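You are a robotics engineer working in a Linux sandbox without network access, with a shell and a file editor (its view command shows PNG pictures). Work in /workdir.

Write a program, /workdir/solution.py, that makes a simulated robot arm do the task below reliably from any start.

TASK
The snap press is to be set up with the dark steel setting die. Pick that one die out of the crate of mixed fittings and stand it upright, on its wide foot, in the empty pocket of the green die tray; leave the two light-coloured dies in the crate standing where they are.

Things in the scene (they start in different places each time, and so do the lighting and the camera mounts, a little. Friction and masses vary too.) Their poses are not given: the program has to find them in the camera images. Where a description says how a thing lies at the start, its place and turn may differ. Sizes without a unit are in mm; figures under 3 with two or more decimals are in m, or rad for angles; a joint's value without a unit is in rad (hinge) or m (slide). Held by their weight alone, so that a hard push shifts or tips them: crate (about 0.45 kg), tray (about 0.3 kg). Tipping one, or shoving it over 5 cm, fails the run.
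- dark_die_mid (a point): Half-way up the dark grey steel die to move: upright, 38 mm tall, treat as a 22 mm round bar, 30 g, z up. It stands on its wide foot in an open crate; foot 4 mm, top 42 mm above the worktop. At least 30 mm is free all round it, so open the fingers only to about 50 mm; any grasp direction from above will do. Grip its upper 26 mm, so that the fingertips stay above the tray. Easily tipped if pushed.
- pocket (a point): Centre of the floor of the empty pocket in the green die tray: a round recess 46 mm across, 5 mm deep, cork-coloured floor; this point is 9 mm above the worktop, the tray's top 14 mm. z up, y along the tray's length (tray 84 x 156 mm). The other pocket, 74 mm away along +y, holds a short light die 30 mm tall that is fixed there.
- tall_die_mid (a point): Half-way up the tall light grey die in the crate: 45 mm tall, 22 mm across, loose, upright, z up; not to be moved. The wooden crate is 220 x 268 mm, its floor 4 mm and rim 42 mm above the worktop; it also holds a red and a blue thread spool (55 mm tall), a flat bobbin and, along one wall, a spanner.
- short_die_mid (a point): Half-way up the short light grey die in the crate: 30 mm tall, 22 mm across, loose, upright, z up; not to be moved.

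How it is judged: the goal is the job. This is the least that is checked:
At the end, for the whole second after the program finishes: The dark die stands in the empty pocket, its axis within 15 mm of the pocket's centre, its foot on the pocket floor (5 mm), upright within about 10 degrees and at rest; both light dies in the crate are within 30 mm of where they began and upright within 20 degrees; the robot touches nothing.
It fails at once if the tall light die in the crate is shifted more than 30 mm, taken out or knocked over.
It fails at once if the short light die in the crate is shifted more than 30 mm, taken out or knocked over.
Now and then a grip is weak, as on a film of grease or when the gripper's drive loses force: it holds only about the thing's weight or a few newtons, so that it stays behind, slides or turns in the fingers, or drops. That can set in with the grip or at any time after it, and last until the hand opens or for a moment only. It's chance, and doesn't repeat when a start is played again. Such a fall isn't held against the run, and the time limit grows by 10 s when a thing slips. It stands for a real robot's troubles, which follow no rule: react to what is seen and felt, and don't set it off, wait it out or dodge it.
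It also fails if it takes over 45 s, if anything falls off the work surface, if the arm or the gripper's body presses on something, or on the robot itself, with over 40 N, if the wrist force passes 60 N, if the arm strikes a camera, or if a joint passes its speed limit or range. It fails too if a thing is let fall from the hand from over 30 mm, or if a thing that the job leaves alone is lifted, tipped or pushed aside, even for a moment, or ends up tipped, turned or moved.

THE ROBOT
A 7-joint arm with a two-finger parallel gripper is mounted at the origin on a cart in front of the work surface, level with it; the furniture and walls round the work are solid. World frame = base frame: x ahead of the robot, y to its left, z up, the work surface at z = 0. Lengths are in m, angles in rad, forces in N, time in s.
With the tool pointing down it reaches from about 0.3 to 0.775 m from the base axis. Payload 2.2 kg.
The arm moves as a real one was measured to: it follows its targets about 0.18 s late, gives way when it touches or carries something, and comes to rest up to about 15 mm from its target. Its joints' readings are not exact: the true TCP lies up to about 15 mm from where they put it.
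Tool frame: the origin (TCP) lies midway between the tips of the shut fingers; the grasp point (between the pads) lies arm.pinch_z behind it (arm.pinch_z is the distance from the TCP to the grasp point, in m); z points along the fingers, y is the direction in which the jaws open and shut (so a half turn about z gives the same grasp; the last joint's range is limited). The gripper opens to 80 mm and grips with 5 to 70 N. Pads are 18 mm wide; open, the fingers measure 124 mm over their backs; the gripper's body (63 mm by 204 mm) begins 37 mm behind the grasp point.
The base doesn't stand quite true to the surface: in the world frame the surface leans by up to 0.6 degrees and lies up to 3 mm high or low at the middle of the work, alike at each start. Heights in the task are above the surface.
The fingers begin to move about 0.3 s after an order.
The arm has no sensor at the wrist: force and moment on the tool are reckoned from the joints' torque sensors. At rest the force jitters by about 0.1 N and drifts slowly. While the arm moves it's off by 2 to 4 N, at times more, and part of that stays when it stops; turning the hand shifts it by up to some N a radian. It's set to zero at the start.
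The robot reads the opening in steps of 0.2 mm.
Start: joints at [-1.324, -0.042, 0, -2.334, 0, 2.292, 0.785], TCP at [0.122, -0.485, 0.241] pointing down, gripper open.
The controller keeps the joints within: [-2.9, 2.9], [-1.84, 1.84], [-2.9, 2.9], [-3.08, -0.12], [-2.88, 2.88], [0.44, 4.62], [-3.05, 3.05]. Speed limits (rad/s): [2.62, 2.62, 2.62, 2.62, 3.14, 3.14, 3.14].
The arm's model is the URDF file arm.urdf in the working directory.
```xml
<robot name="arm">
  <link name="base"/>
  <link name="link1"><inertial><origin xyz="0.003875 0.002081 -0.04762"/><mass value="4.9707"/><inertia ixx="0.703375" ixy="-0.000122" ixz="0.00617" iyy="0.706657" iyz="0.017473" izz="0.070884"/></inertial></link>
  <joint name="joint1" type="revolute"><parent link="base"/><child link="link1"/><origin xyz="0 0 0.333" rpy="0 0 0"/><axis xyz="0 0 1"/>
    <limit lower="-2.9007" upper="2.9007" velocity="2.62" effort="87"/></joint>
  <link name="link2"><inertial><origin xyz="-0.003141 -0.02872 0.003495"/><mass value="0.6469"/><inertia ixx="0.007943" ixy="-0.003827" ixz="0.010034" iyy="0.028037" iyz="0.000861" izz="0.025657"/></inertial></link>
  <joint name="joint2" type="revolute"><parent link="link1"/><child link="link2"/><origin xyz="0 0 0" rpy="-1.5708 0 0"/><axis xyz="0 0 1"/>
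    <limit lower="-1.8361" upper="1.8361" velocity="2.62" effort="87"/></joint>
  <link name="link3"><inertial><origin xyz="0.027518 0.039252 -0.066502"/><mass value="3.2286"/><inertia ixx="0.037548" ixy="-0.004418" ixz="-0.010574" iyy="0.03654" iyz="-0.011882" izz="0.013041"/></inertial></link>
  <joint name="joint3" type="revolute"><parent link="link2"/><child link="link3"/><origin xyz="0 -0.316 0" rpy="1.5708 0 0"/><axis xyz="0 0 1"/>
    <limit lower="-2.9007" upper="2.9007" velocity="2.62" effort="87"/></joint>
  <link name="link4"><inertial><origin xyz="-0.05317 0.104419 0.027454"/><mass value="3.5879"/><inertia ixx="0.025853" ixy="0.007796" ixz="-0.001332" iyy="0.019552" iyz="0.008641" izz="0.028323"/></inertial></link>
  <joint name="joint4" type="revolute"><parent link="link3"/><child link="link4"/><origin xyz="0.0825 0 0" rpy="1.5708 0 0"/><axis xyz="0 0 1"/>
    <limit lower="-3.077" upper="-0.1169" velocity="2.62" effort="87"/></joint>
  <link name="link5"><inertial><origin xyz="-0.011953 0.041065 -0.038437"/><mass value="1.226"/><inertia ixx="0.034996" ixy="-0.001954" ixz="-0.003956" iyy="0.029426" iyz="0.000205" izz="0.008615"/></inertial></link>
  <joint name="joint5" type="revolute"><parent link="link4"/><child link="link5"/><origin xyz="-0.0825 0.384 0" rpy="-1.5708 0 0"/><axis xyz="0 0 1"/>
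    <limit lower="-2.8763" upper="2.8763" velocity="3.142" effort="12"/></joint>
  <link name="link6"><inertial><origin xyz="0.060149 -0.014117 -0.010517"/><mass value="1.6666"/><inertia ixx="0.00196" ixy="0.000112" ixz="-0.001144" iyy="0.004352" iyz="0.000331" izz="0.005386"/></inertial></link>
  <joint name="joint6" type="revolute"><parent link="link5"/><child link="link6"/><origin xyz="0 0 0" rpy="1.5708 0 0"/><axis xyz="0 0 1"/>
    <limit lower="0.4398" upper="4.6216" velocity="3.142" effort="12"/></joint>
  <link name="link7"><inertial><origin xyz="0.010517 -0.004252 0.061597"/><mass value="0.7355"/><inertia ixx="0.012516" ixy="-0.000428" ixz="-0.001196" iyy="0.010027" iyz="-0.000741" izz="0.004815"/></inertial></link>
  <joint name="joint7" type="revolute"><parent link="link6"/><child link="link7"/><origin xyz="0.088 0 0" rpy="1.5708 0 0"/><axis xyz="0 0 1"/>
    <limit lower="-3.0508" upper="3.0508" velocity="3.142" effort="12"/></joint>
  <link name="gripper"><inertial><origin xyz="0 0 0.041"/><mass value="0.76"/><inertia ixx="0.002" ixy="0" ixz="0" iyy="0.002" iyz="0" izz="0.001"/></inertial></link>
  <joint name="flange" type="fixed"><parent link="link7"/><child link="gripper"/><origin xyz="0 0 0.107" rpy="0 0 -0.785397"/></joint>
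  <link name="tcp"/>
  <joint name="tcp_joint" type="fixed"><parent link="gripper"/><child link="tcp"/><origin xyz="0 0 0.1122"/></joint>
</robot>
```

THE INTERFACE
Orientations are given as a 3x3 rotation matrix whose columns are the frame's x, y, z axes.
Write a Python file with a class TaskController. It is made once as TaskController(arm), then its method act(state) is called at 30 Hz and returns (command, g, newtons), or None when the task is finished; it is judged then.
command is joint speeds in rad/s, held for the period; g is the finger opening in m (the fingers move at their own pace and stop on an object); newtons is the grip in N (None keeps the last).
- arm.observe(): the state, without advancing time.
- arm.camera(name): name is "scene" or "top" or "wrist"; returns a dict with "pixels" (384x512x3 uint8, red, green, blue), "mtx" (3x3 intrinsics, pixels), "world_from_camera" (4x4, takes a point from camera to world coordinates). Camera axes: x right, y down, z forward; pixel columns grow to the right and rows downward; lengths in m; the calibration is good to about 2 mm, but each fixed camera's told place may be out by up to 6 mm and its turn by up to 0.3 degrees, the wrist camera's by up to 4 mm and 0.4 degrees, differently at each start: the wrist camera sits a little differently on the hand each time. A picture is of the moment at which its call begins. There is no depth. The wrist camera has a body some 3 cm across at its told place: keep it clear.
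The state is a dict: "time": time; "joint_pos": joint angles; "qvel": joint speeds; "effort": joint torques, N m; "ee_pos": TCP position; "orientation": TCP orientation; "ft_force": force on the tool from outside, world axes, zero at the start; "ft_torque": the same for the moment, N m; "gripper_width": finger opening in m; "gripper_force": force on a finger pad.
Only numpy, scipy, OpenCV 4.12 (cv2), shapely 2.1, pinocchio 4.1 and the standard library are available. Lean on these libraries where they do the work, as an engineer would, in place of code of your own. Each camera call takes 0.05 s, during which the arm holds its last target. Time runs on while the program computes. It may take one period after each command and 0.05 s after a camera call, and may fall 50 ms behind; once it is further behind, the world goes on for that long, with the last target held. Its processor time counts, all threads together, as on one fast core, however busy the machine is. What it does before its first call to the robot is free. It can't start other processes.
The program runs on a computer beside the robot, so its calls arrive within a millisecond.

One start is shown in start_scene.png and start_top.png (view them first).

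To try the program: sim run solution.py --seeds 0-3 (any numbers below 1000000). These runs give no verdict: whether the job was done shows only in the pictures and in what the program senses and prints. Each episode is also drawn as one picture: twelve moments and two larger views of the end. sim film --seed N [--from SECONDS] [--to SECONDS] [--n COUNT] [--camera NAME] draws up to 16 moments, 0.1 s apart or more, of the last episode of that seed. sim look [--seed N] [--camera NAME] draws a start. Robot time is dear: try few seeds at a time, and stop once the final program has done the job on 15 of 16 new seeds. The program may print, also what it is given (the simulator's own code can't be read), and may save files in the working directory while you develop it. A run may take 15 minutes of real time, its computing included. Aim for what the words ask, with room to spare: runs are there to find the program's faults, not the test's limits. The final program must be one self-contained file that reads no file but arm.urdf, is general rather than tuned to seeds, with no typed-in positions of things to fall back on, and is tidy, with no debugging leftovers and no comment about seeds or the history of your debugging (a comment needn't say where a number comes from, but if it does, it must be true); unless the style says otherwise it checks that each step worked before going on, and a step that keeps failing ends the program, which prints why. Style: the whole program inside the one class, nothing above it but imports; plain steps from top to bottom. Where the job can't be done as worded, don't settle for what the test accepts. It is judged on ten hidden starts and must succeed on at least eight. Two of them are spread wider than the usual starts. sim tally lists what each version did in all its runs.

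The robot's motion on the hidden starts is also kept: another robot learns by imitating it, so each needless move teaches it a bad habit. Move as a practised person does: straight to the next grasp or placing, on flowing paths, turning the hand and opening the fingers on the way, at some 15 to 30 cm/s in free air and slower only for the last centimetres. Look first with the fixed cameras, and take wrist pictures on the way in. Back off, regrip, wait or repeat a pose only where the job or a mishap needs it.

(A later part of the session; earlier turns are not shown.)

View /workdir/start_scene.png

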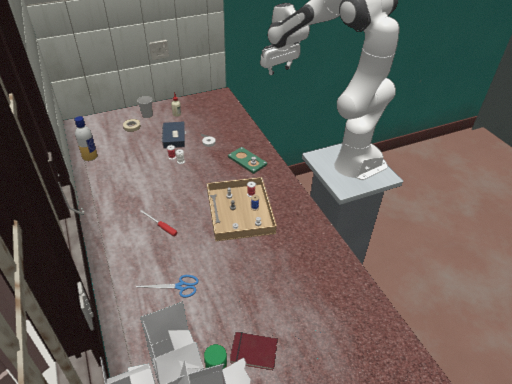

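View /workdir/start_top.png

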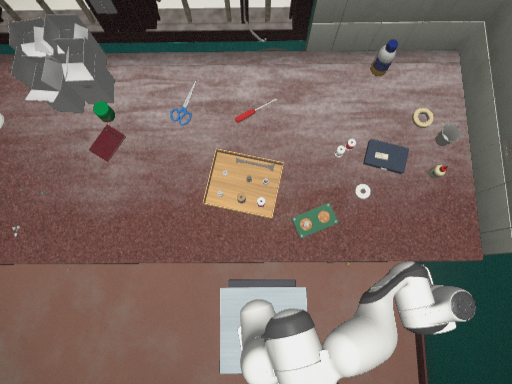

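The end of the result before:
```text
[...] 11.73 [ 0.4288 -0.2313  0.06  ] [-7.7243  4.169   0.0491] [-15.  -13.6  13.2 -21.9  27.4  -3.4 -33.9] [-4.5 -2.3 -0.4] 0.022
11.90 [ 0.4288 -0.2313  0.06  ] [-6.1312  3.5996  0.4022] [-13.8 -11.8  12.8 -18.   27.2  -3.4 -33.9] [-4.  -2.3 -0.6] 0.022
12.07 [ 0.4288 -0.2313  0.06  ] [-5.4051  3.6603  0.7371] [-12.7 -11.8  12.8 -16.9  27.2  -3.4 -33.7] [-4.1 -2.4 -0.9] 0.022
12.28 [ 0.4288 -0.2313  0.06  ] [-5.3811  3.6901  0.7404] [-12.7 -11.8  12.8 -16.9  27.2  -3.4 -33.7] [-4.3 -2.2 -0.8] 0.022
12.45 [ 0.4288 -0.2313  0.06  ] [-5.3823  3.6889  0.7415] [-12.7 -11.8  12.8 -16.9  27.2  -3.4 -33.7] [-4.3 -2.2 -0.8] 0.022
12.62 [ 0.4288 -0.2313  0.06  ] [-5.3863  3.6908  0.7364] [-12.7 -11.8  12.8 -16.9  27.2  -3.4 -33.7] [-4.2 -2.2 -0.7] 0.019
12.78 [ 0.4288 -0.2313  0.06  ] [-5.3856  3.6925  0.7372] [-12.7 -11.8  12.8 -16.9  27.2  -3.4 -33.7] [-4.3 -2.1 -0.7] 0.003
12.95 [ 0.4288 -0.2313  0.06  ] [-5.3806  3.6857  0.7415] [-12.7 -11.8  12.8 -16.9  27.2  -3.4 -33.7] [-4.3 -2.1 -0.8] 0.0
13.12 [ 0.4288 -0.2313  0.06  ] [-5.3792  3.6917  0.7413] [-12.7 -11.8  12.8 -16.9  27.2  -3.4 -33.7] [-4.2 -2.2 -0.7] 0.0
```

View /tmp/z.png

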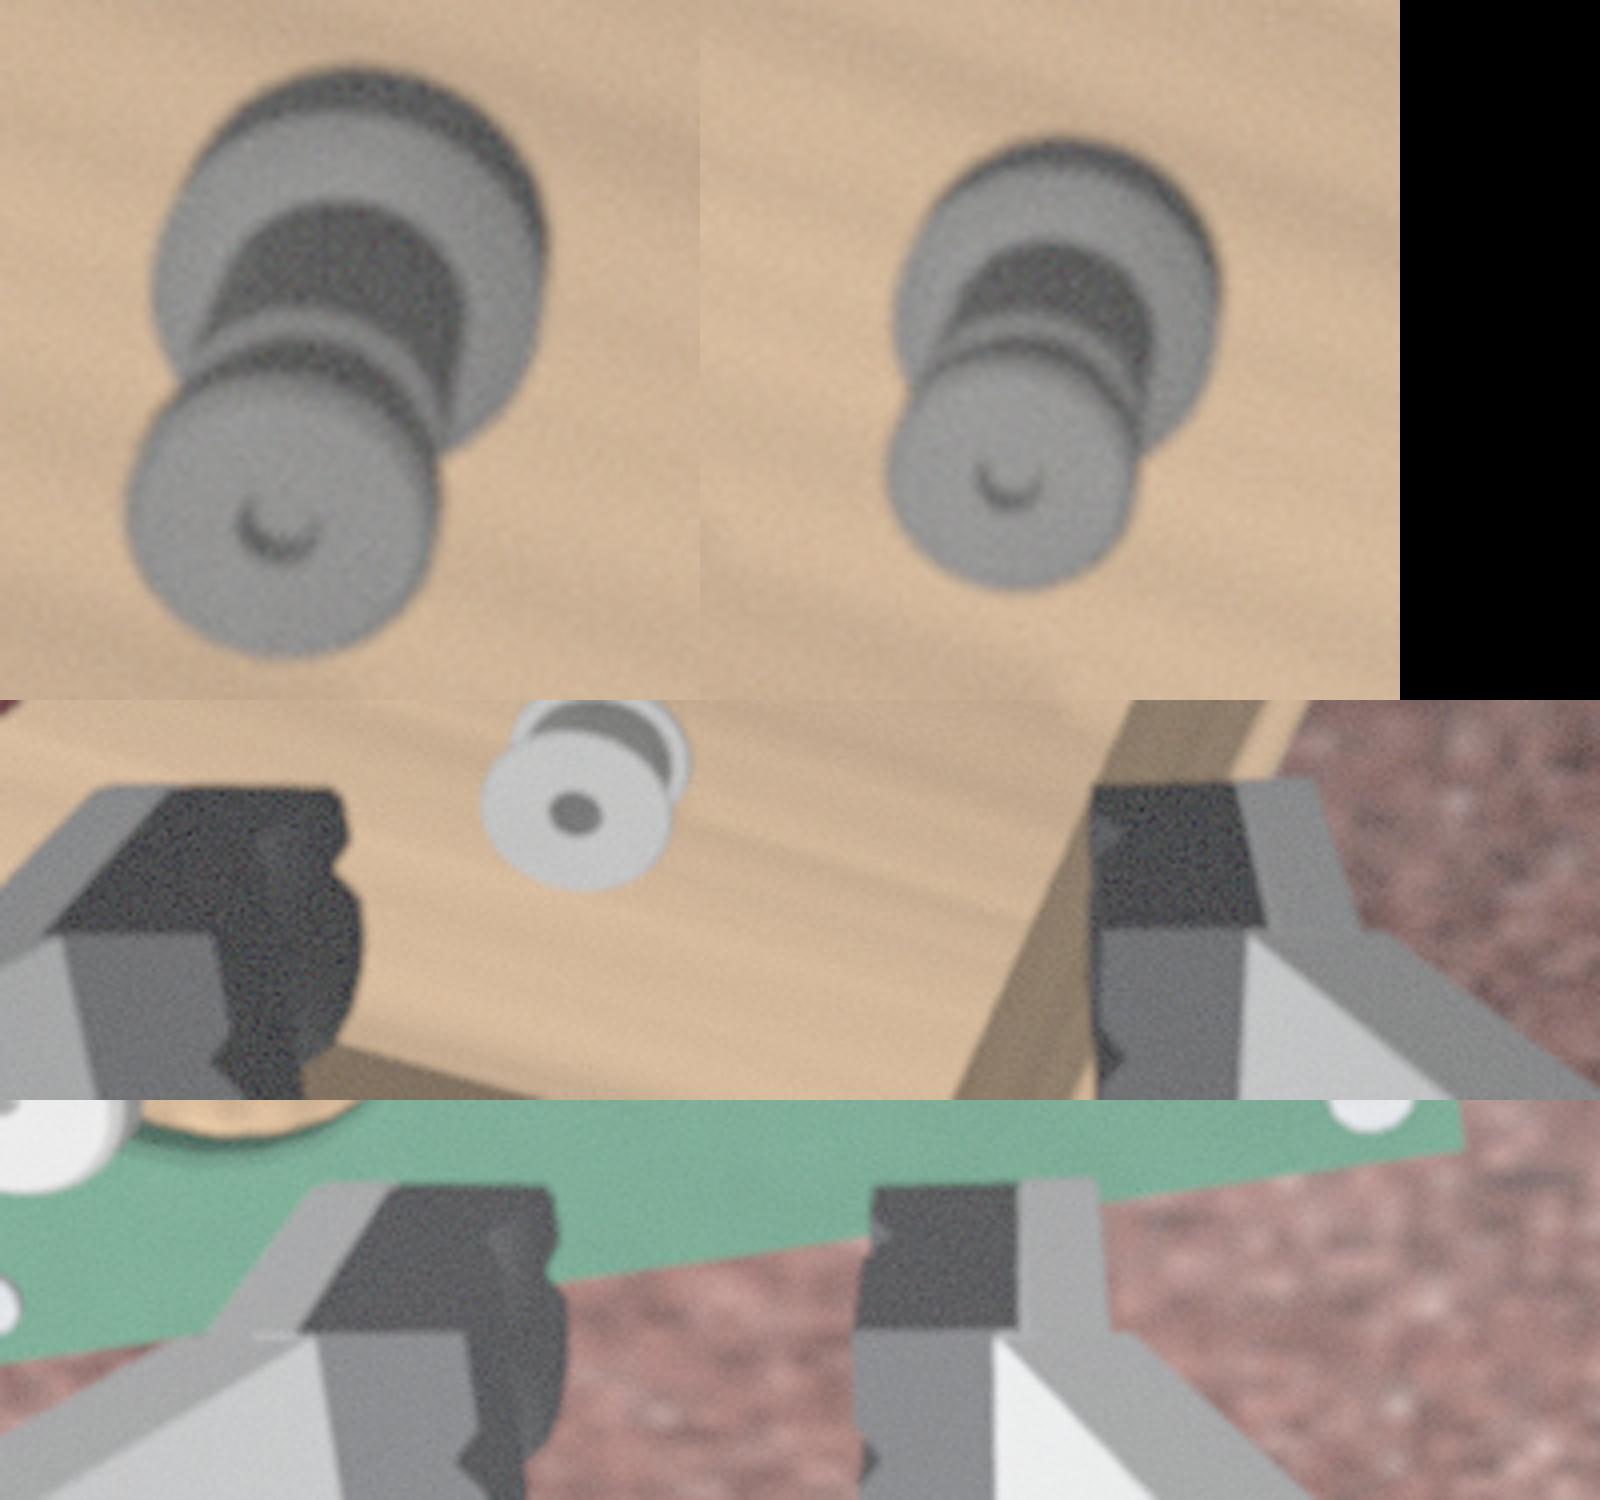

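```bash
cd /workdir; for s in $(seq 0 47); do f=$(sim look --seed $s --camera wrist | awk '{print $2}'); mv $f d/wrist_$s.png; done; cat > /tmp/b.py <<'E'
import cv2,numpy as np
out=[]
for s in range(48):
    im=cv2.imread(f'd/wrist_{s}.png'); out.append(im[260:384,280:440])
cv2.imwrite('/tmp/z.png',cv2.resize(np.vstack([np.hstack(out[i:i+8]) for i in range(0,48,8)]),None,fx=1.5,fy=1.5))
E
python /tmp/b.py
cat > /tmp/c.py <<'E'
import pickle,numpy as np
from scipy.optimize import least_squares
np.set_printoptions(precision=4,suppress=True,linewidth=170)
l,p=pickle.load(open('d/probe0.pkl','rb'))
t=np.array([s['time'] for s,q in l]);Q=np.array([s['joint_pos'] for s,q in l]);V=np.array([s['qvel'] for s,q in l]);C=np.array([q for s,q in l])
C=np.vstack([Q[0],C[:-1]])
A=np.gradient(V,t,axis=0); Cd=np.gradient(C,t,axis=0)
for j in range(7):
    k=abs(V[:,j])>0.02
    X=np.c_[V[:,j],A[:,j],np.sign(V[:,j]),np.ones(len(t))][k]; y=(C-Q)[k,j]
    b=np.linalg.lstsq(X,y,rcond=None)[0]; print(j,b,np.std(y-X@b))
E
python /tmp/c.py
```

View /tmp/z.png

```text
0 [ 0.1329  0.0189  0.0152 -0.0053] 0.005680630692574162
1 [ 0.1448  0.0242  0.0307 -0.0006] 0.006111148196597245
2 [ 0.148   0.0149  0.0097 -0.0015] 0.005827755660757893
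3 [0.241  0.021  0.0167 0.0009] 0.006338234331509575
4 [ 0.1564  0.0108  0.0242 -0.002 ] 0.004739913439076718
5 [ 0.145   0.0167  0.0175 -0.0045] 0.005962253651944879
6 [ 0.1629  0.0119  0.0319 -0.0032] 0.008558388730056732
```

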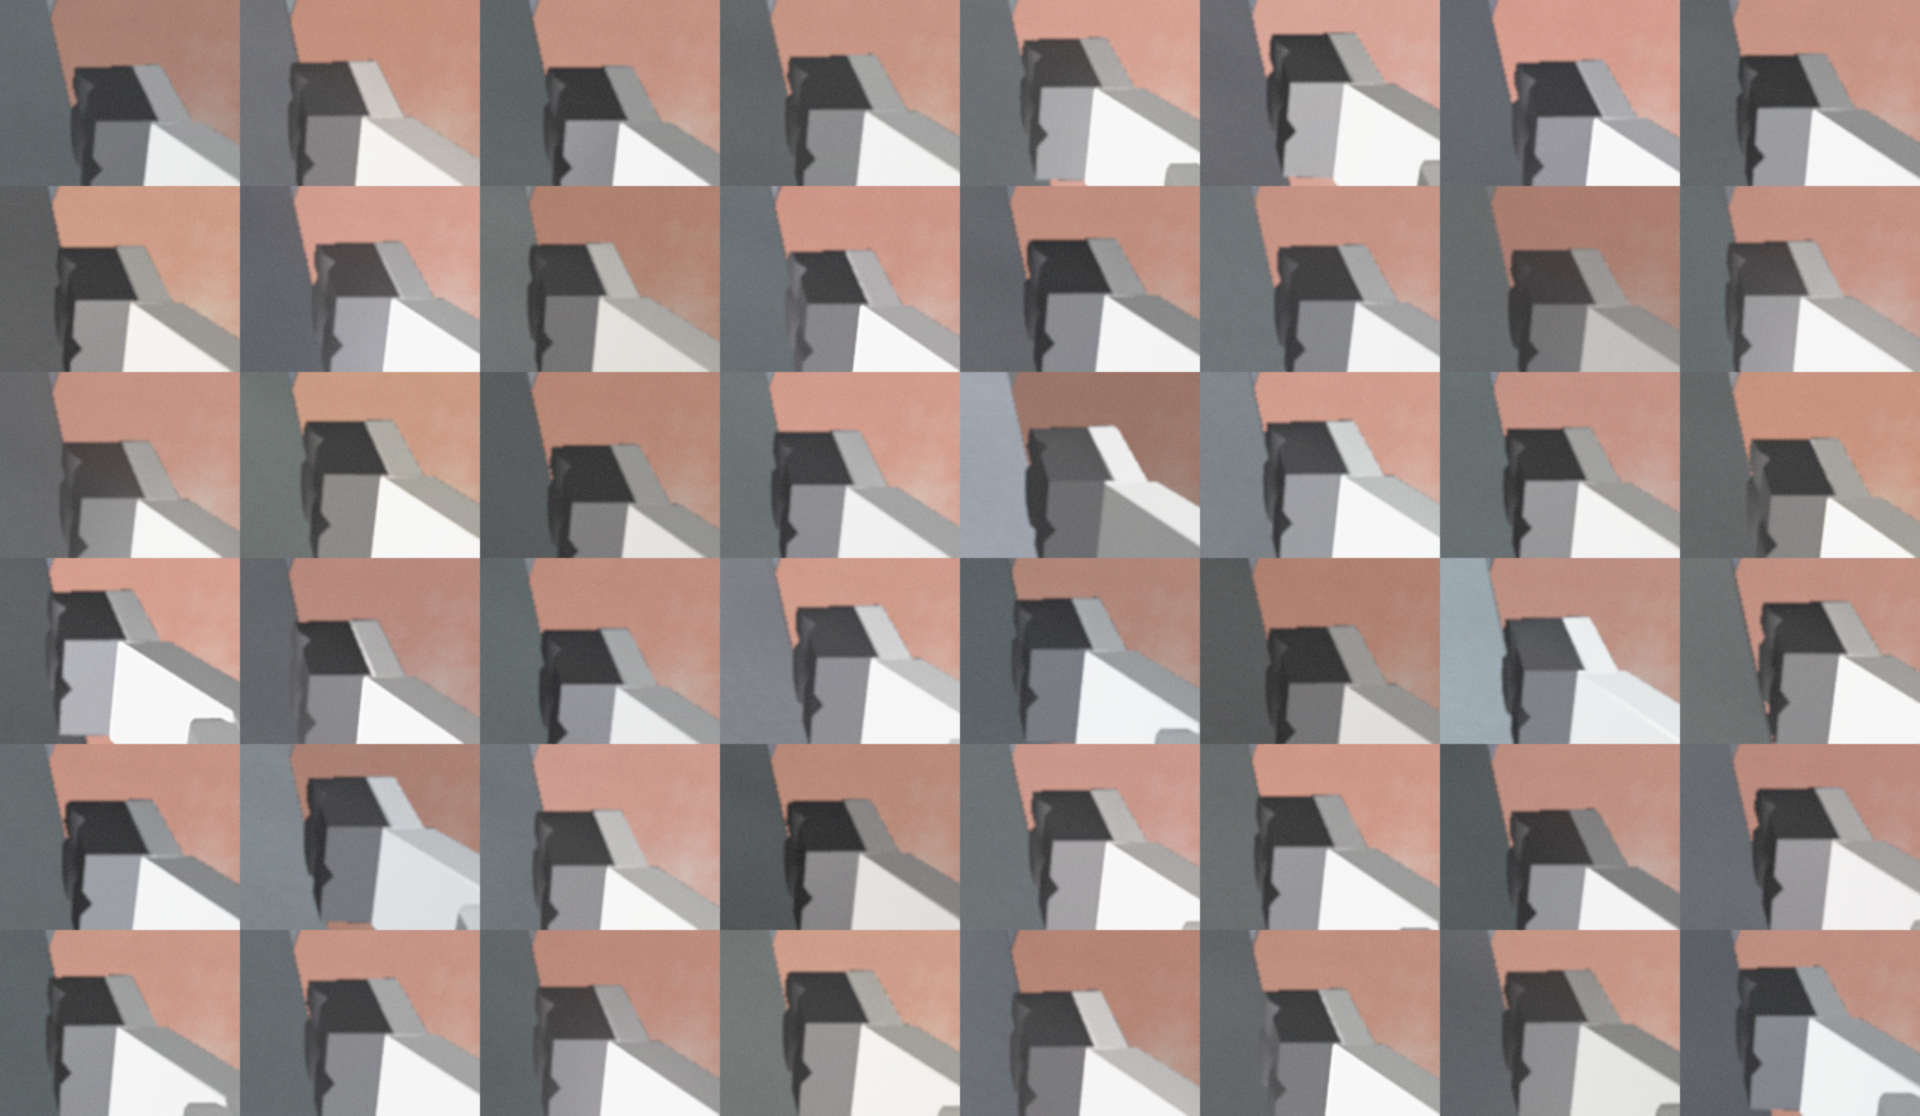

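```bash
cd /workdir; cat > /tmp/d.py <<'E'
import pickle,cv2,numpy as np
from scipy.optimize import least_squares
np.set_printoptions(precision=4,suppress=True,linewidth=170)
l,p=pickle.load(open('d/probe0.pkl','rb'))
K=p[1][2]['mtx']
def TT(st):
    T=np.eye(4);T[:3,:3]=st['orientation'];T[:3,3]=st['ee_pos'];return T
M=np.linalg.inv(TT(p[1][1]))@p[1][2]['world_from_camera']
def proj(T,P):
    c=(P-T[:3,3])@T[:3,:3]; return c[...,:2]/c[...,2:]*K[0,0]+K[:2,2]
def corner(px,w,side):
    g=cv2.GaussianBlur(np.log(px.astype('f4').mean(2)+15),(0,0),1)
    gx,gy=cv2.Sobel(g,-1,1,0),cv2.Sobel(g,-1,0,1)
    c=np.array([0.0088,side*(w/2+0.00885),-0.004]); s=np.linspace(0.15,0.85,12)[:,None]
    top=proj(M,c+s*[0,-side*0.008,0]); out=proj(M,c+s*[0,0,-0.013]); c0=proj(M,c)
    S=lambda im,P:sum(np.clip(cv2.getRectSubPix(im,(57,57),tuple(map(float,q))),-1,1) for q in P)
    a,b=S(-gy,top),S(side*gx,out)
    sc=cv2.resize(a+b,None,fx=5,fy=5,interpolation=cv2.INTER_CUBIC)
    _,mx,_,loc=cv2.minMaxLoc(sc); return c0,(np.array(loc)-2)/5-28,mx/24
r=[]
for s in range(48):
    c0,d,m=corner(cv2.imread(f'd/wrist_{s}.png'),0.0805,1); r.append([*d,m])
r=np.array(r);print(c0,r.mean(0),r.std(0),r.min(0),r.max(0))
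for n,st,c in p:
    if n=='wrist': print(st['gripper_width'],[corner(c['pixels'],st['gripper_width'],s)[1:] for s in(-1,1)])
A=np.linspace(0,2*np.pi,180,endpoint=False);N=np.c_[np.cos(A),np.sin(A)];ring=np.c_[N[::4],np.zeros(45)]
def sd(T,pts,pos,segs):
    o=[]
    for (z0,r0,z1,r1) in segs:
        P=proj(T,pos+np.vstack([ring*r0+[0,0,z0],ring*r1+[0,0,z1]]))
        o.append((pts@N.T-(P@N.T).max(0)).max(1))
    return np.min(o,0)+0.5
obs=[]
for i,uv in((2,(229,155)),(3,(218,187)),(4,(207,217))):
    c=p[i][2]; f=cv2.GaussianBlur(c['pixels'].astype('f4'),(0,0),0.8); ch=f.max(2)-f.min(2)
    thr=np.median(ch[uv[1]-50:uv[1]+50,uv[0]-50:uv[0]+50])/2;print(thr,f[uv[1],uv[0]],f[uv[1]+15,uv[0]])
    n,lab=cv2.connectedComponents((ch<thr).astype('u1')); cs=cv2.findContours((lab==lab[uv[1],uv[0]]).astype('u1'),0,1)[0][0][:,0].astype(float)
    obs.append((c['world_from_camera'],cs))
def segs(x): return [(0,.011,x[0],.011),(0,x[1],.03,x[1]),(x[2],x[3],.037,x[3]),(0.037,x[3],0.038,x[4])]
f=lambda x:np.concatenate([sd(T,c,x[:3],segs(x[3:])) for T,c in obs])
s=least_squares(f,[.476,.094,.004,.007,.006,.032,.007,.0065],x_scale=1e-3);print(s.x*1e3,s.fun.std())
for T,c in obs:
    q=least_squares(lambda x:sd(T,c,x,segs(s.x[3:])),s.x[:3],x_scale=1e-3);print(q.x*1e3,q.fun.std())
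obs=[]
for i,uv in((1,(252,140)),(7,(236,177)),(8,(238,207))):
    c=p[i][2]; f=cv2.GaussianBlur(c['pixels'].astype('f4'),(0,0),0.8); ch=f[...,0]-f[...,1]
    n,lab=cv2.connectedComponents((ch>0).astype('u1')); cs=cv2.findContours((lab==lab[uv[1],uv[0]]).astype('u1'),0,1)[0][0][:,0].astype(float)
    obs.append((c['world_from_camera'],cs))
s=least_squares(lambda x:np.concatenate([sd(T,c,x[:3],[(0,x[3],0,x[3])]) for T,c in obs]),[.43,-.23,.009,.023],x_scale=1e-3);print(s.x*1e3,s.fun.std())
for r in (s.x[3],0.023):
  for T,c in obs:
    q=least_squares(lambda x:sd(T,c,x,[(0,r,0,r)]),s.x[:3],x_scale=1e-3);print(q.x*1e3,q.fun.std())
cv2.imwrite('/tmp/z.png',np.hstack([cv2.resize(p[8][2]['pixels'][120:290,150:320,::-1],None,fx=4,fy=4),cv2.resize(p[7][2]['pixels'][120:290,0:170,::-1],None,fx=4,fy=4)]))
E
python /tmp/d.py
```

View /tmp/z.png

```text
[353.9884 293.2461] [7.4625 3.6042 1.0401] [6.3973 7.019  0.0249] [ -5.6    -11.4      0.8851] [19.4    15.6     1.0635]
0.049926 [(array([15.4, 11.4]), 1.0312054951985676), (array([15.6, 11.6]), 1.0326274236043294)]
0.049926 [(array([15.4, 11.6]), 1.0112473964691162), (array([14.4, 11.6]), 1.026413122812907)]
0.049926 [(array([16.2, 10.4]), 1.0309263070424397), (array([14.4, 11.4]), 0.9519406954447428)]
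0.049926 [(array([13.4, 13.6]), 1.042521635691325), (array([14.4, 11.6]), 1.0329591433207195)]
0.049926 [(array([15.4, 11.4]), 0.9734656016031901), (array([15.6, 11.6]), 1.030485471089681)]
0.02198 [(array([14.6, 11.6]), 1.018830378850301), (array([15.6, 11.6]), 1.0257093111673992)]
0.00047099999999999996 [(array([14.4, 11.6]), 1.0253489812215169), (array([15.4, 11.4]), 1.0261884530385335)]
38.56613 [117.5963 116.6692 114.9739] [119.1389 118.6896 116.1857]
34.80345 [81.1187 80.4098 79.8727] [100.8503 100.9669  98.1567]
32.83004 [47.8187 46.7729 47.159 ] [104.4603 103.933  102.2545]
[481.59    86.8621  17.6847   7.1014  -1.8733   0.2249   6.8212   4.8731] 1.0304218206288218
[482.4541  85.6777  19.3776] 0.39844959512079775
[481.3344  86.8309  16.7845] 0.4760484185322414
[480.6118  87.4212  15.843 ] 0.5595318142314235
[ 437.4136 -244.8848   17.4714   23.0048] 1.7697468635235287
[ 437.6082 -247.7218   19.6685] 0.35845818023847453
[ 437.6663 -244.9976   17.95  ] 0.46464767663071116
[ 437.198  -244.2678   16.9228] 0.6853411959491833
[ 437.6185 -247.7228   19.7215] 0.35845818023910725
[ 437.6769 -244.9991   17.9868] 0.4646476766303648
[ 437.2089 -244.2695   16.9512] 0.6853411959713507
```

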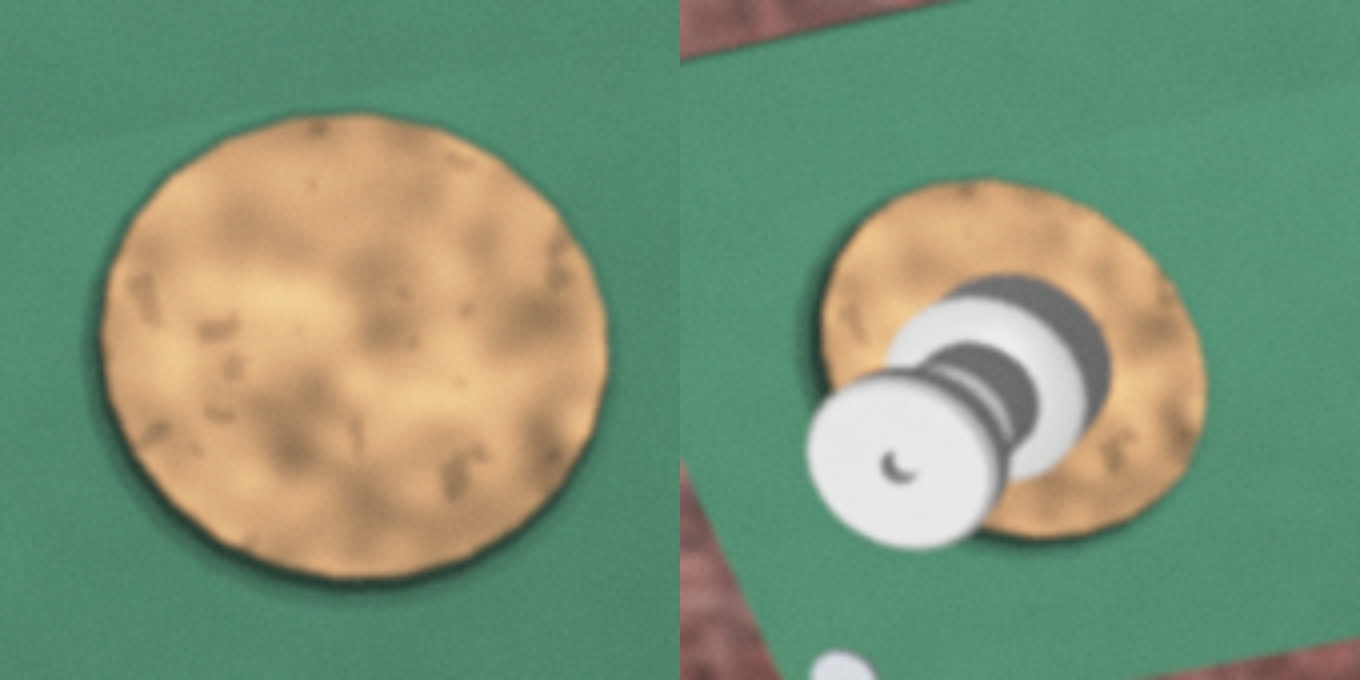

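```bash
cd /workdir; cat > solution.py <<'E'
import cv2
import numpy as np
import pinocchio as pin
from scipy.optimize import least_squares
from shapely import LineString, Point, Polygon


class TaskController:
    """Takes the dark die out of the crate and stands it in the tray's empty pocket."""

    # Sizes in m. A round thing is a stack of cylinders: (from, to, radius) along its axis.
    DIE = ((0.0, 0.007, 0.011), (0.0, 0.031, 0.0062), (0.031, 0.0375, 0.007))
    POCKET = ((0.0, 0.0, 0.023),)
    CRATE_SIZE, CRATE_FLOOR = (0.220, 0.268), 0.004
    TRAY_SIZE, POCKET_FLOOR = (0.084, 0.156), 0.009
    PAD_CORNER = (0.0088, 0.00885, -0.004)  # a pad's outer corner in the tool frame, hand shut

    GRIP_HEIGHT = 0.020  # fingertips above the die's foot
    OPENING, GRIP_FORCE = 0.050, 30.0
    FAST, BRISK, SLOW = 0.28, 0.18, 0.07
    TURN_RATE = 1.5

    # Each joint's lag (s), inertia (s^2) and friction (rad), fitted to a recorded motion.
    LAG = np.array([0.133, 0.145, 0.148, 0.240, 0.156, 0.145, 0.163])
    INERTIA = np.array([0.019, 0.024, 0.015, 0.021, 0.011, 0.017, 0.012])
    FRICTION = np.array([0.015, 0.031, 0.010, 0.017, 0.024, 0.018, 0.032])
    DT = 1 / 30
    MAP_STEP, MAP_ORIGIN, MAP_SIZE = 0.002, np.array([0.15, -0.75]), (400, 750)

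    def __init__(self, arm):
        cv2.setNumThreads(1)
        self.arm = arm
        self.model = pin.buildModelFromUrdf("arm.urdf")
        self.data = self.model.createData()
        self.tcp = self.model.getFrameId("tcp")
        angles = np.linspace(0, 2 * np.pi, 120, endpoint=False)
        self.compass = np.c_[np.cos(angles), np.sin(angles)]
        self.window = np.hanning(32)[1:-1] / np.hanning(32).sum()
        self.opening = self.OPENING
        self.mount_errors = []
        self.last_look = 0.0
        self.steps = self.job()

    def act(self, state):
        self.state = state
        try:
            return next(self.steps, None)
        except RuntimeError as reason:
            print("Stopped:", reason)
            return None

    # ---------------------------------------------------------------- the job

    def job(self):
        self.start_servo()
        self.survey()
        yield from self.pick()
        yield from self.place()

    def pick(self):
        hand = self.choose_grasp()
        tips = np.array([0, 0, self.GRIP_HEIGHT])
        up = np.array([0, 0, 1.0])
        self.opening = self.OPENING
        self.aim = self.die + tips
        yield from self.move(0.105 * up, self.FAST, hand, self.track_die)
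        yield from self.move(0.035 * up, self.BRISK, hand, self.track_die)
        yield from self.move(0 * up, self.SLOW, hand, self.track_die)
        yield from self.wait(0.25, self.track_die)
        yield from self.wait(1.0, lambda: np.linalg.norm((self.state["ee_pos"] - self.aim)[:2]) < 0.002)
        self.opening = 0.0
        yield from self.wait(1.5, lambda: self.state["gripper_force"] > 0.6 * self.GRIP_FORCE)
        self.held = self.state["ee_pos"] - self.die
        self.snap()

    def place(self):
        up = np.array([0, 0, 1.0])
        hand = self.lead.rotation.copy()
        yield from self.move(0.09 * up, self.BRISK, hand)
        self.aim = self.pocket + self.held
        yield from self.move(0.085 * up, self.FAST, hand, self.track_pocket)
        yield from self.move(0.02 * up, self.BRISK, hand, self.track_pocket)
        yield from self.move(-0.002 * up, 0.05, hand, self.track_pocket)
        yield from self.wait(0.5)
        self.opening = self.OPENING
        yield from self.wait(1.0, lambda: self.state["gripper_width"] > 0.03)
        yield from self.move(0.07 * up, self.BRISK, hand)
        yield from self.wait(0.5)
        self.snap()

    def choose_grasp(self):
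        """Hand pointing down, turned as little as leaves the fingers room beside the die."""
        natural = np.arctan2(self.die[1], self.die[0])

        def merit(yaw):
            across = 0.040 * np.array([-np.sin(yaw), np.cos(yaw)])
            fingers = LineString([self.die[:2] - across, self.die[:2] + across])
            room = min(fingers.distance(thing) for thing in self.obstacles)
            return min(room, 0.030) - 0.006 * abs(yaw - natural)

        yaw = max(natural + np.linspace(-np.pi / 2, np.pi / 2, 37), key=merit)
        return pin.rpy.rpyToMatrix(np.pi, 0, yaw)

    # ---------------------------------------------------------------- fixed camera

    def survey(self):
        """Finds the dark die, its neighbours and the empty pocket in the top picture."""
        picture = self.arm.camera("top")
        rgb = self.plan_view(picture, 0.02)
        hsv = cv2.cvtColor(rgb, cv2.COLOR_RGB2HSV)
        wood = cv2.inRange(hsv, (12, 60, 100), (33, 255, 255))
        crate = self.find_rectangle(wood, self.CRATE_SIZE, "crate")
        inside = cv2.erode(cv2.fillConvexPoly(np.zeros_like(wood), np.int32(crate), 255), np.ones((13, 13)))
        floor = np.median(hsv[..., 2][(wood & inside) > 0])
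        count, labels, stats, centres = cv2.connectedComponentsWithStats(inside & ~wood)
        things, greys = {}, {}
        for k in range(1, count):
            if stats[k, 4] < 25:
                continue
            size = stats[k, 2:4] * self.MAP_STEP
            colour = rgb[labels == k].mean(0)
            if size.max() < 0.06:
                things[k] = Point(self.on_map(centres[k])).buffer(0.020 if np.ptp(colour) > 20 else 0.014)
            if 0.014 < size.min() and size.max() < 0.040 and colour[2] < 1.1 * colour[0]:
                greys[k] = colour.mean() / floor
        if not greys or min(greys.values()) > 0.65:
            raise RuntimeError("no dark die is to be seen in the crate")
        dark = min(greys, key=greys.get)
        self.die = np.r_[self.on_map(centres[dark]), self.CRATE_FLOOR]
        self.crate = Polygon(self.on_map(crate))
        self.obstacles = [self.crate.exterior.buffer(0.006)] + [things[k] for k in things if k != dark]

        rgb = self.plan_view(picture, self.POCKET_FLOOR)
        hsv = cv2.cvtColor(rgb, cv2.COLOR_RGB2HSV)
        tray = self.find_rectangle(cv2.inRange(hsv, (50, 50, 40), (95, 255, 255)), self.TRAY_SIZE, "tray")
        inside = cv2.fillConvexPoly(np.zeros_like(wood), np.int32(tray), 255)
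        depth = cv2.distanceTransform(inside & cv2.inRange(hsv, (5, 60, 80), (35, 255, 255)), cv2.DIST_L2, 5)
        if depth.max() * self.MAP_STEP < 0.015:
            raise RuntimeError("the tray has no empty pocket")
        middle = np.argwhere(depth > 0.8 * depth.max()).mean(0)[::-1]
        self.pocket = np.r_[self.on_map(middle), self.POCKET_FLOOR]

    def plan_view(self, picture, height):
        """The picture laid out on a level plane: columns along x, rows along y."""
        to_camera = np.linalg.inv(picture["world_from_camera"])[:3]
        plane = np.array([[self.MAP_STEP, 0, self.MAP_ORIGIN[0]], [0, self.MAP_STEP, self.MAP_ORIGIN[1]],
                          [0, 0, height], [0, 0, 1]])
        return cv2.warpPerspective(picture["pixels"], picture["mtx"] @ to_camera @ plane, self.MAP_SIZE,
                                   flags=cv2.INTER_LINEAR | cv2.WARP_INVERSE_MAP)

    def on_map(self, cells):
        return self.MAP_ORIGIN + self.MAP_STEP * np.asarray(cells)

    def find_rectangle(self, mask, size, name):
        """Corners of the blob that comes closest to the given size."""
        outlines = cv2.findContours(mask, cv2.RETR_EXTERNAL, cv2.CHAIN_APPROX_SIMPLE)[0]
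        boxes = [cv2.minAreaRect(outline) for outline in outlines]
        misfits = [np.abs(np.sort(box[1]) * self.MAP_STEP / size - 1).max() for box in boxes]
        if not boxes or min(misfits) > 0.25:
            raise RuntimeError(f"the {name} is not to be seen")
        return cv2.boxPoints(boxes[np.argmin(misfits)])

    # ---------------------------------------------------------------- wrist camera

    def snap(self):
        """A wrist picture, its pose corrected by where the finger pads appear in it."""
        state = self.arm.observe()
        picture = self.arm.camera("wrist")
        self.last_look = state["time"]
        hand = pin.SE3(state["orientation"], state["ee_pos"]).homogeneous
        mount = np.linalg.inv(hand) @ picture["world_from_camera"]
        if len(self.mount_errors) < 5 and abs(state["gripper_width"] - self.OPENING) < 0.001:
            self.measure_mount(dict(picture, world_from_camera=mount), state["gripper_width"])
        if self.mount_errors:
            mount[:3, 3] += np.median(self.mount_errors, axis=0)
        self.mount = dict(picture, world_from_camera=mount)
        return dict(picture, world_from_camera=hand @ mount, hand=hand)

    def measure_mount(self, picture, width):
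        """Finds both pads' outer corners by their two edges, and from them the camera's place."""
        shade = cv2.GaussianBlur(np.log(cv2.cvtColor(picture["pixels"], cv2.COLOR_RGB2GRAY) + np.float32(15)),
                                 (0, 0), 1)
        across, down = np.tanh(cv2.Sobel(shade, -1, 1, 0) / 2), np.tanh(cv2.Sobel(shade, -1, 0, 1) / 2)
        along = np.linspace(0.15, 0.85, 10)[:, None]
        corners, seen = [], []
        for side in (-1, 1):
            corner = (np.array(self.PAD_CORNER) + [0, width / 2, 0]) * [1, side, 1]
            edges = ((-down, [0, -side * 0.008, 0]), (side * across, [0, 0, -0.013]))
            score = sum(cv2.getRectSubPix(slope, (57, 57), tuple(pixel)) for slope, edge in edges
                        for pixel in self.project(picture, corner + along * edge))
            best = cv2.minMaxLoc(cv2.resize(score, None, fx=5, fy=5, interpolation=cv2.INTER_CUBIC))[3]
            corners.append(corner)
            seen.append(self.project(picture, corner) + (np.array(best) - 2) / 5 - 28)
        fit = least_squares(lambda error: (self.project(picture, corners - error) - seen).ravel(),
                            np.zeros(3), x_scale=1e-3, method="lm")
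        if np.abs(fit.fun).max() < 1.5 and np.abs(fit.x).max() < 0.008:
            self.mount_errors.append(fit.x)

    def in_view(self, point):
        """Whether a fresh wrist picture is due and would show the point clear of the fingers."""
        if self.state["time"] - self.last_look < 0.22:
            return False
        x, y, z = self.state["orientation"].T @ (point - self.state["ee_pos"])
        return 0.035 < z < 0.20 and -0.3 * z + 0.005 < x < 0.08 and -0.45 * z - 0.01 < y < 0.45 * z + 0.05

    def track_die(self):
        if self.in_view(self.die):
            found = self.find_die(self.snap(), self.die)
            if found is not None:
                self.shift_aim(found - self.die)
                self.die = found

    def track_pocket(self):
        if self.in_view(self.pocket - [0, 0, 0]):
            found = self.find_pocket(self.snap())
            if found is not None:
                self.shift_aim(found - self.pocket)
                self.pocket = found

    def find_die(self, picture, guess):
        rgb = cv2.GaussianBlur(picture["pixels"], (0, 0), 0.8)
        hsv = cv2.cvtColor(rgb, cv2.COLOR_RGB2HSV)
        chroma = hsv[..., 1] * (hsv[..., 2] / np.float32(255))
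        middle = guess + [0, 0, 0.015]
        u, v = self.project(picture, middle).astype(int)
        near = np.s_[max(v - 70, 0):v + 70, max(u - 70, 0):u + 70]
        mask = (chroma < np.median(chroma[near]) / 2) & (hsv[..., 1] < 75) & (hsv[..., 2] < 0.8 * np.median(hsv[near][..., 2]))
        return self.fit_blob(picture, mask, self.DIE, guess, 0.015)

    def find_pocket(self, picture):
        rgb = cv2.GaussianBlur(picture["pixels"], (0, 0), 0.8).astype(np.int16)
        mask = (rgb[..., 0] > rgb[..., 1]) & (rgb[..., 0] > 1.25 * rgb[..., 2])
        green = cv2.dilate(np.uint8(rgb[..., 1] > 1.2 * rgb[..., 0]), np.ones((7, 7)))
        return self.fit_blob(picture, mask, self.POCKET, self.pocket, 0.0, green)

    def fit_blob(self, picture, mask, shape, guess, height, valid=None):
        mask = cv2.morphologyEx(np.uint8(mask), cv2.MORPH_OPEN, np.ones((3, 3)))
        pose = picture["world_from_camera"]
        scale = picture["mtx"][0, 0] / ((guess - pose[:3, 3]) @ pose[:3, 2])
        best = None
        for outline in cv2.findContours(mask, cv2.RETR_LIST, cv2.CHAIN_APPROX_NONE)[0]:
            area = cv2.contourArea(outline) / (np.pi * (shape[0][2] * scale) ** 2)
            if not 0.5 < area < 3:
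                continue
            points = outline[:, 0]
            start = self.back_project(picture, points.mean(0), guess[2] + height) - [0, 0, height]
            if np.linalg.norm(start - guess) > 0.035:
                continue
            if valid is not None:
                points = points[valid[points[:, 1], points[:, 0]] > 0]
            if len(points) < 40:
                continue
            points = points[::len(points) // 40]
            fit = least_squares(lambda at: self.misfit(picture, points, shape, at), start, x_scale=1e-3,
                                loss="cauchy", xtol=1e-4, max_nfev=15)
            share = np.mean(np.abs(fit.fun) < 1.5)
            if share > 0.7 and abs(fit.x[2] - guess[2]) < 0.025 and (best is None or share > best[0]):
                best = share, fit.x
        return None if best is None else best[1]

    def misfit(self, picture, points, shape, foot, axis=(0, 0, 1)):
        """Signed distances in pixels from outline points to the silhouette of a round thing."""
        frame = pin.Quaternion.FromTwoVectors(np.array([0, 0, 1.0]), np.array(axis, float)).matrix()
        ring = self.compass[::4] @ frame[:, :2].T
        rims = [[foot + frame[:, 2] * end + radius * ring for end in ends] for *ends, radius in shape]
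        reach = (self.project(picture, np.reshape(rims, (len(shape), -1, 3))) @ self.compass.T).max(1)
        return ((points @ self.compass.T)[:, None] - reach).max(2).min(1) + 0.5

    @staticmethod
    def project(picture, points):
        pose = picture["world_from_camera"]
        rays = (points - pose[:3, 3]) @ pose[:3, :3] @ picture["mtx"].T
        return rays[..., :2] / rays[..., 2:]

    @staticmethod
    def back_project(picture, pixel, height):
        pose = picture["world_from_camera"]
        ray = pose[:3, :3] @ np.linalg.solve(picture["mtx"], np.r_[pixel, 1])
        return pose[:3, 3] + ray * (height - pose[2, 3]) / ray[2]

    # ---------------------------------------------------------------- motion

    def start_servo(self):
        joints = self.state["joint_pos"].copy()
        self.lead = pin.SE3(self.state["orientation"], self.state["ee_pos"])
        self.trail = np.tile(joints, (len(self.window) + 4, 1))
        self.target, self.trim = joints.copy(), np.zeros(7)
        self.speed = np.zeros(7)

    def move(self, offset, speed, hand, watch=None):
        """Leads the hand straight to aim + offset; the next move blends in without a stop."""
        while True:
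            if watch and watch():
                return False
            gap = self.aim + offset - self.lead.translation
            turn = pin.log3(hand @ self.lead.rotation.T)
            remaining = max(np.linalg.norm(gap) / speed, np.linalg.norm(turn) / self.TURN_RATE)
            share = self.DT / max(remaining, self.DT)
            self.lead = pin.SE3(pin.exp3(share * turn) @ self.lead.rotation, self.lead.translation + share * gap)
            yield self.servo()
            if share == 1:
                return True

    def wait(self, seconds, until=None):
        end = self.state["time"] + seconds
        while self.state["time"] < end:
            if until and until():
                return True
            yield self.servo()
        return False

    def shift_aim(self, shift):
        self.aim = self.aim + shift
        self.lead.translation = self.lead.translation + shift

    def solve_joints(self, pose, joints):
        """Inverse kinematics from nearby joints, easing the elbow upright."""
        for _ in range(3):
            jacobian = pin.computeFrameJacobian(self.model, self.data, joints, self.tcp, pin.LOCAL_WORLD_ALIGNED)
            now = pin.updateFramePlacement(self.model, self.data, self.tcp)
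            error = np.r_[pose.translation - now.translation, pin.log3(pose.rotation @ now.rotation.T)]
            free = np.array([1, 1, 0.1, 1, 1, 1, 1])
            weighted = free[:, None] * jacobian.T
            joints = joints + weighted @ np.linalg.solve(jacobian @ weighted + 1e-4 * np.eye(6), error)
        return np.clip(joints, self.model.lowerPositionLimit + 0.08, self.model.upperPositionLimit - 0.08)

    def servo(self):
        """One command: follows the smoothed trail of the lead, making up for lag and friction."""
        state = self.arm.observe()
        joints = self.solve_joints(self.lead, self.trail[-1])
        self.trail = np.vstack([self.trail[2:], (self.trail[-1] + joints) / 2, joints])
        now, soon, later = (self.window @ self.trail[k:k + len(self.window)] for k in (0, 2, 4))
        rate = (later - now) / (2 * self.DT)
        acceleration = (later - 2 * soon + now) / self.DT ** 2
        error = now - state["joint_pos"]
        self.trim = np.clip(self.trim + 2.0 * self.DT * np.clip(error, -0.005, 0.005), -0.02, 0.02)
        wanted = (soon + self.LAG * rate + 0.7 * self.INERTIA * acceleration + 0.5 * error + self.trim
                  + 0.85 * self.FRICTION * np.tanh((rate + 6 * error) / 0.03))
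        speed = np.clip((wanted - self.target) / self.DT, -2.0, 2.0)
        self.target = self.target + speed * self.DT
        self.now = now
        return speed, self.opening, self.GRIP_FORCE
E
cat > mkdev.py <<'E'
import sys
s=open('solution.py').read().replace('class TaskController','class Base')
s+='''
import pickle,time,glob
class Spy:
    def __init__(s,arm,pics): s.arm=arm; s.pics=pics; s.pinch_z=arm.pinch_z
    def observe(s): return s.arm.observe()
    def camera(s,n):
        st=s.arm.observe(); c=s.arm.camera(n); s.pics.append((n,st,c)); return c
class TaskController(Base):
    def __init__(s,arm):
        s.log=[]; s.pics=[]; np.set_printoptions(precision=1,suppress=True,linewidth=150); super().__init__(Spy(arm,s.pics))
    def shift_aim(s,d):
        print(f"{s.state['time']:.2f} shift",d*1e3,'above',(s.state['ee_pos']-s.aim)*1e3); super().shift_aim(d)
    def act(s,st):
        t=time.process_time(); r=super().act(st); t=time.process_time()-t
        if r is not None:
            r=s.inject(st,r)
            s.log.append(dict(st,cmd=r[0],g=r[1],ref=s.window@s.trail[:len(s.window)],aim=s.aim.copy(),cpu=t))
        if r is None or st['time']>44.5:
            f=f"/workdir/d/r_{len(glob.glob('/workdir/d/r_*.pkl'))}.pkl"
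            pickle.dump((s.log,s.pics),open(f,'wb')); print(f,'mount',np.array(s.mount_errors).round(4).tolist(),'maxcpu',np.sort([l['cpu'] for l in s.log])[-4:]*1e3)
        return r
    def inject(s,st,r): return r
'''
if len(sys.argv)>1: s+=open(sys.argv[1]).read()
open('dev.py','w').write(s)
E
cat > show.py <<'E'
import sys,pickle,cv2,numpy as np,pinocchio as pin
np.set_printoptions(precision=1,suppress=True,linewidth=190)
l,p=pickle.load(open(f'd/r_{sys.argv[1]}.pkl','rb')); step=int(sys.argv[2]); t0=float(sys.argv[3]) if len(sys.argv)>3 else 0; t1=float(sys.argv[4]) if len(sys.argv)>4 else 99
m=pin.buildModelFromUrdf('arm.urdf');d=m.createData();f=m.getFrameId('tcp')
if step:
  for s in l[::step]:
    if not t0<=s['time']<=t1: continue
    pin.framesForwardKinematics(m,d,s['ref']); r=d.oMf[f].translation.copy()
    v=pin.computeFrameJacobian(m,d,s['joint_pos'],f,pin.LOCAL_WORLD_ALIGNED)[:3]@s['qvel']
    print(f"{s['time']:.2f}",(s['ee_pos']-s['aim'])*1e3,'err',(s['ee_pos']-r)*1e3,f"v{np.linalg.norm(v)*100:.0f} cmd{abs(s['cmd']).max():.2f}",s['ft_force'],f"g{s['g']*1e3:.0f} w{s['gripper_width']*1e3:.1f} F{s['gripper_force']:.1f}")
ims=[cv2.putText(c['pixels'][...,::-1].copy(),f"{s['time']:.2f}",(5,25),0,.8,(0,255,255),2) for n,s,c in p if t0<=s['time']<=t1][:20]
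while len(ims)%4: ims.append(ims[0]*0)
cv2.imwrite('/tmp/z.png',np.vstack([np.hstack(ims[i:i+4]) for i in range(0,len(ims),4)]))
E
cat > /tmp/t.py <<'E'
import sys;sys.path.insert(0,'.')
import pickle,cv2,numpy as np
from solution import TaskController as T
g=pickle.load(open('d/g_0.pkl','rb'))
class A:
    def camera(s,n): return s.c
a=A();t=T(a);out=[]
for s in range(24):
    a.c=dict(g['top'],pixels=cv2.imread(f'd/top_{s}.png')[...,::-1].copy())
    t.survey(); R=t.choose_grasp(); im=t.plan_view(a.c,0.02)[...,::-1].copy()
    P=lambda p:tuple(((np.array(p)[:2]-t.MAP_ORIGIN)/t.MAP_STEP).round().astype(int).tolist())
    cv2.line(im,P(t.die-R[:,1]*.045),P(t.die+R[:,1]*.045),(255,0,0),1);cv2.circle(im,P(t.pocket),2,(255,0,0),-1)
    for o in t.obstacles: cv2.polylines(im,[np.int32([P(q) for q in o.exterior.coords])],1,(0,255,0))
    out.append(im[180:590,60:320])
cv2.imwrite('/tmp/z.png',np.vstack([np.hstack(out[i:i+8]) for i in range(0,24,8)]))
E
python /tmp/t.py
```

View /tmp/z.png

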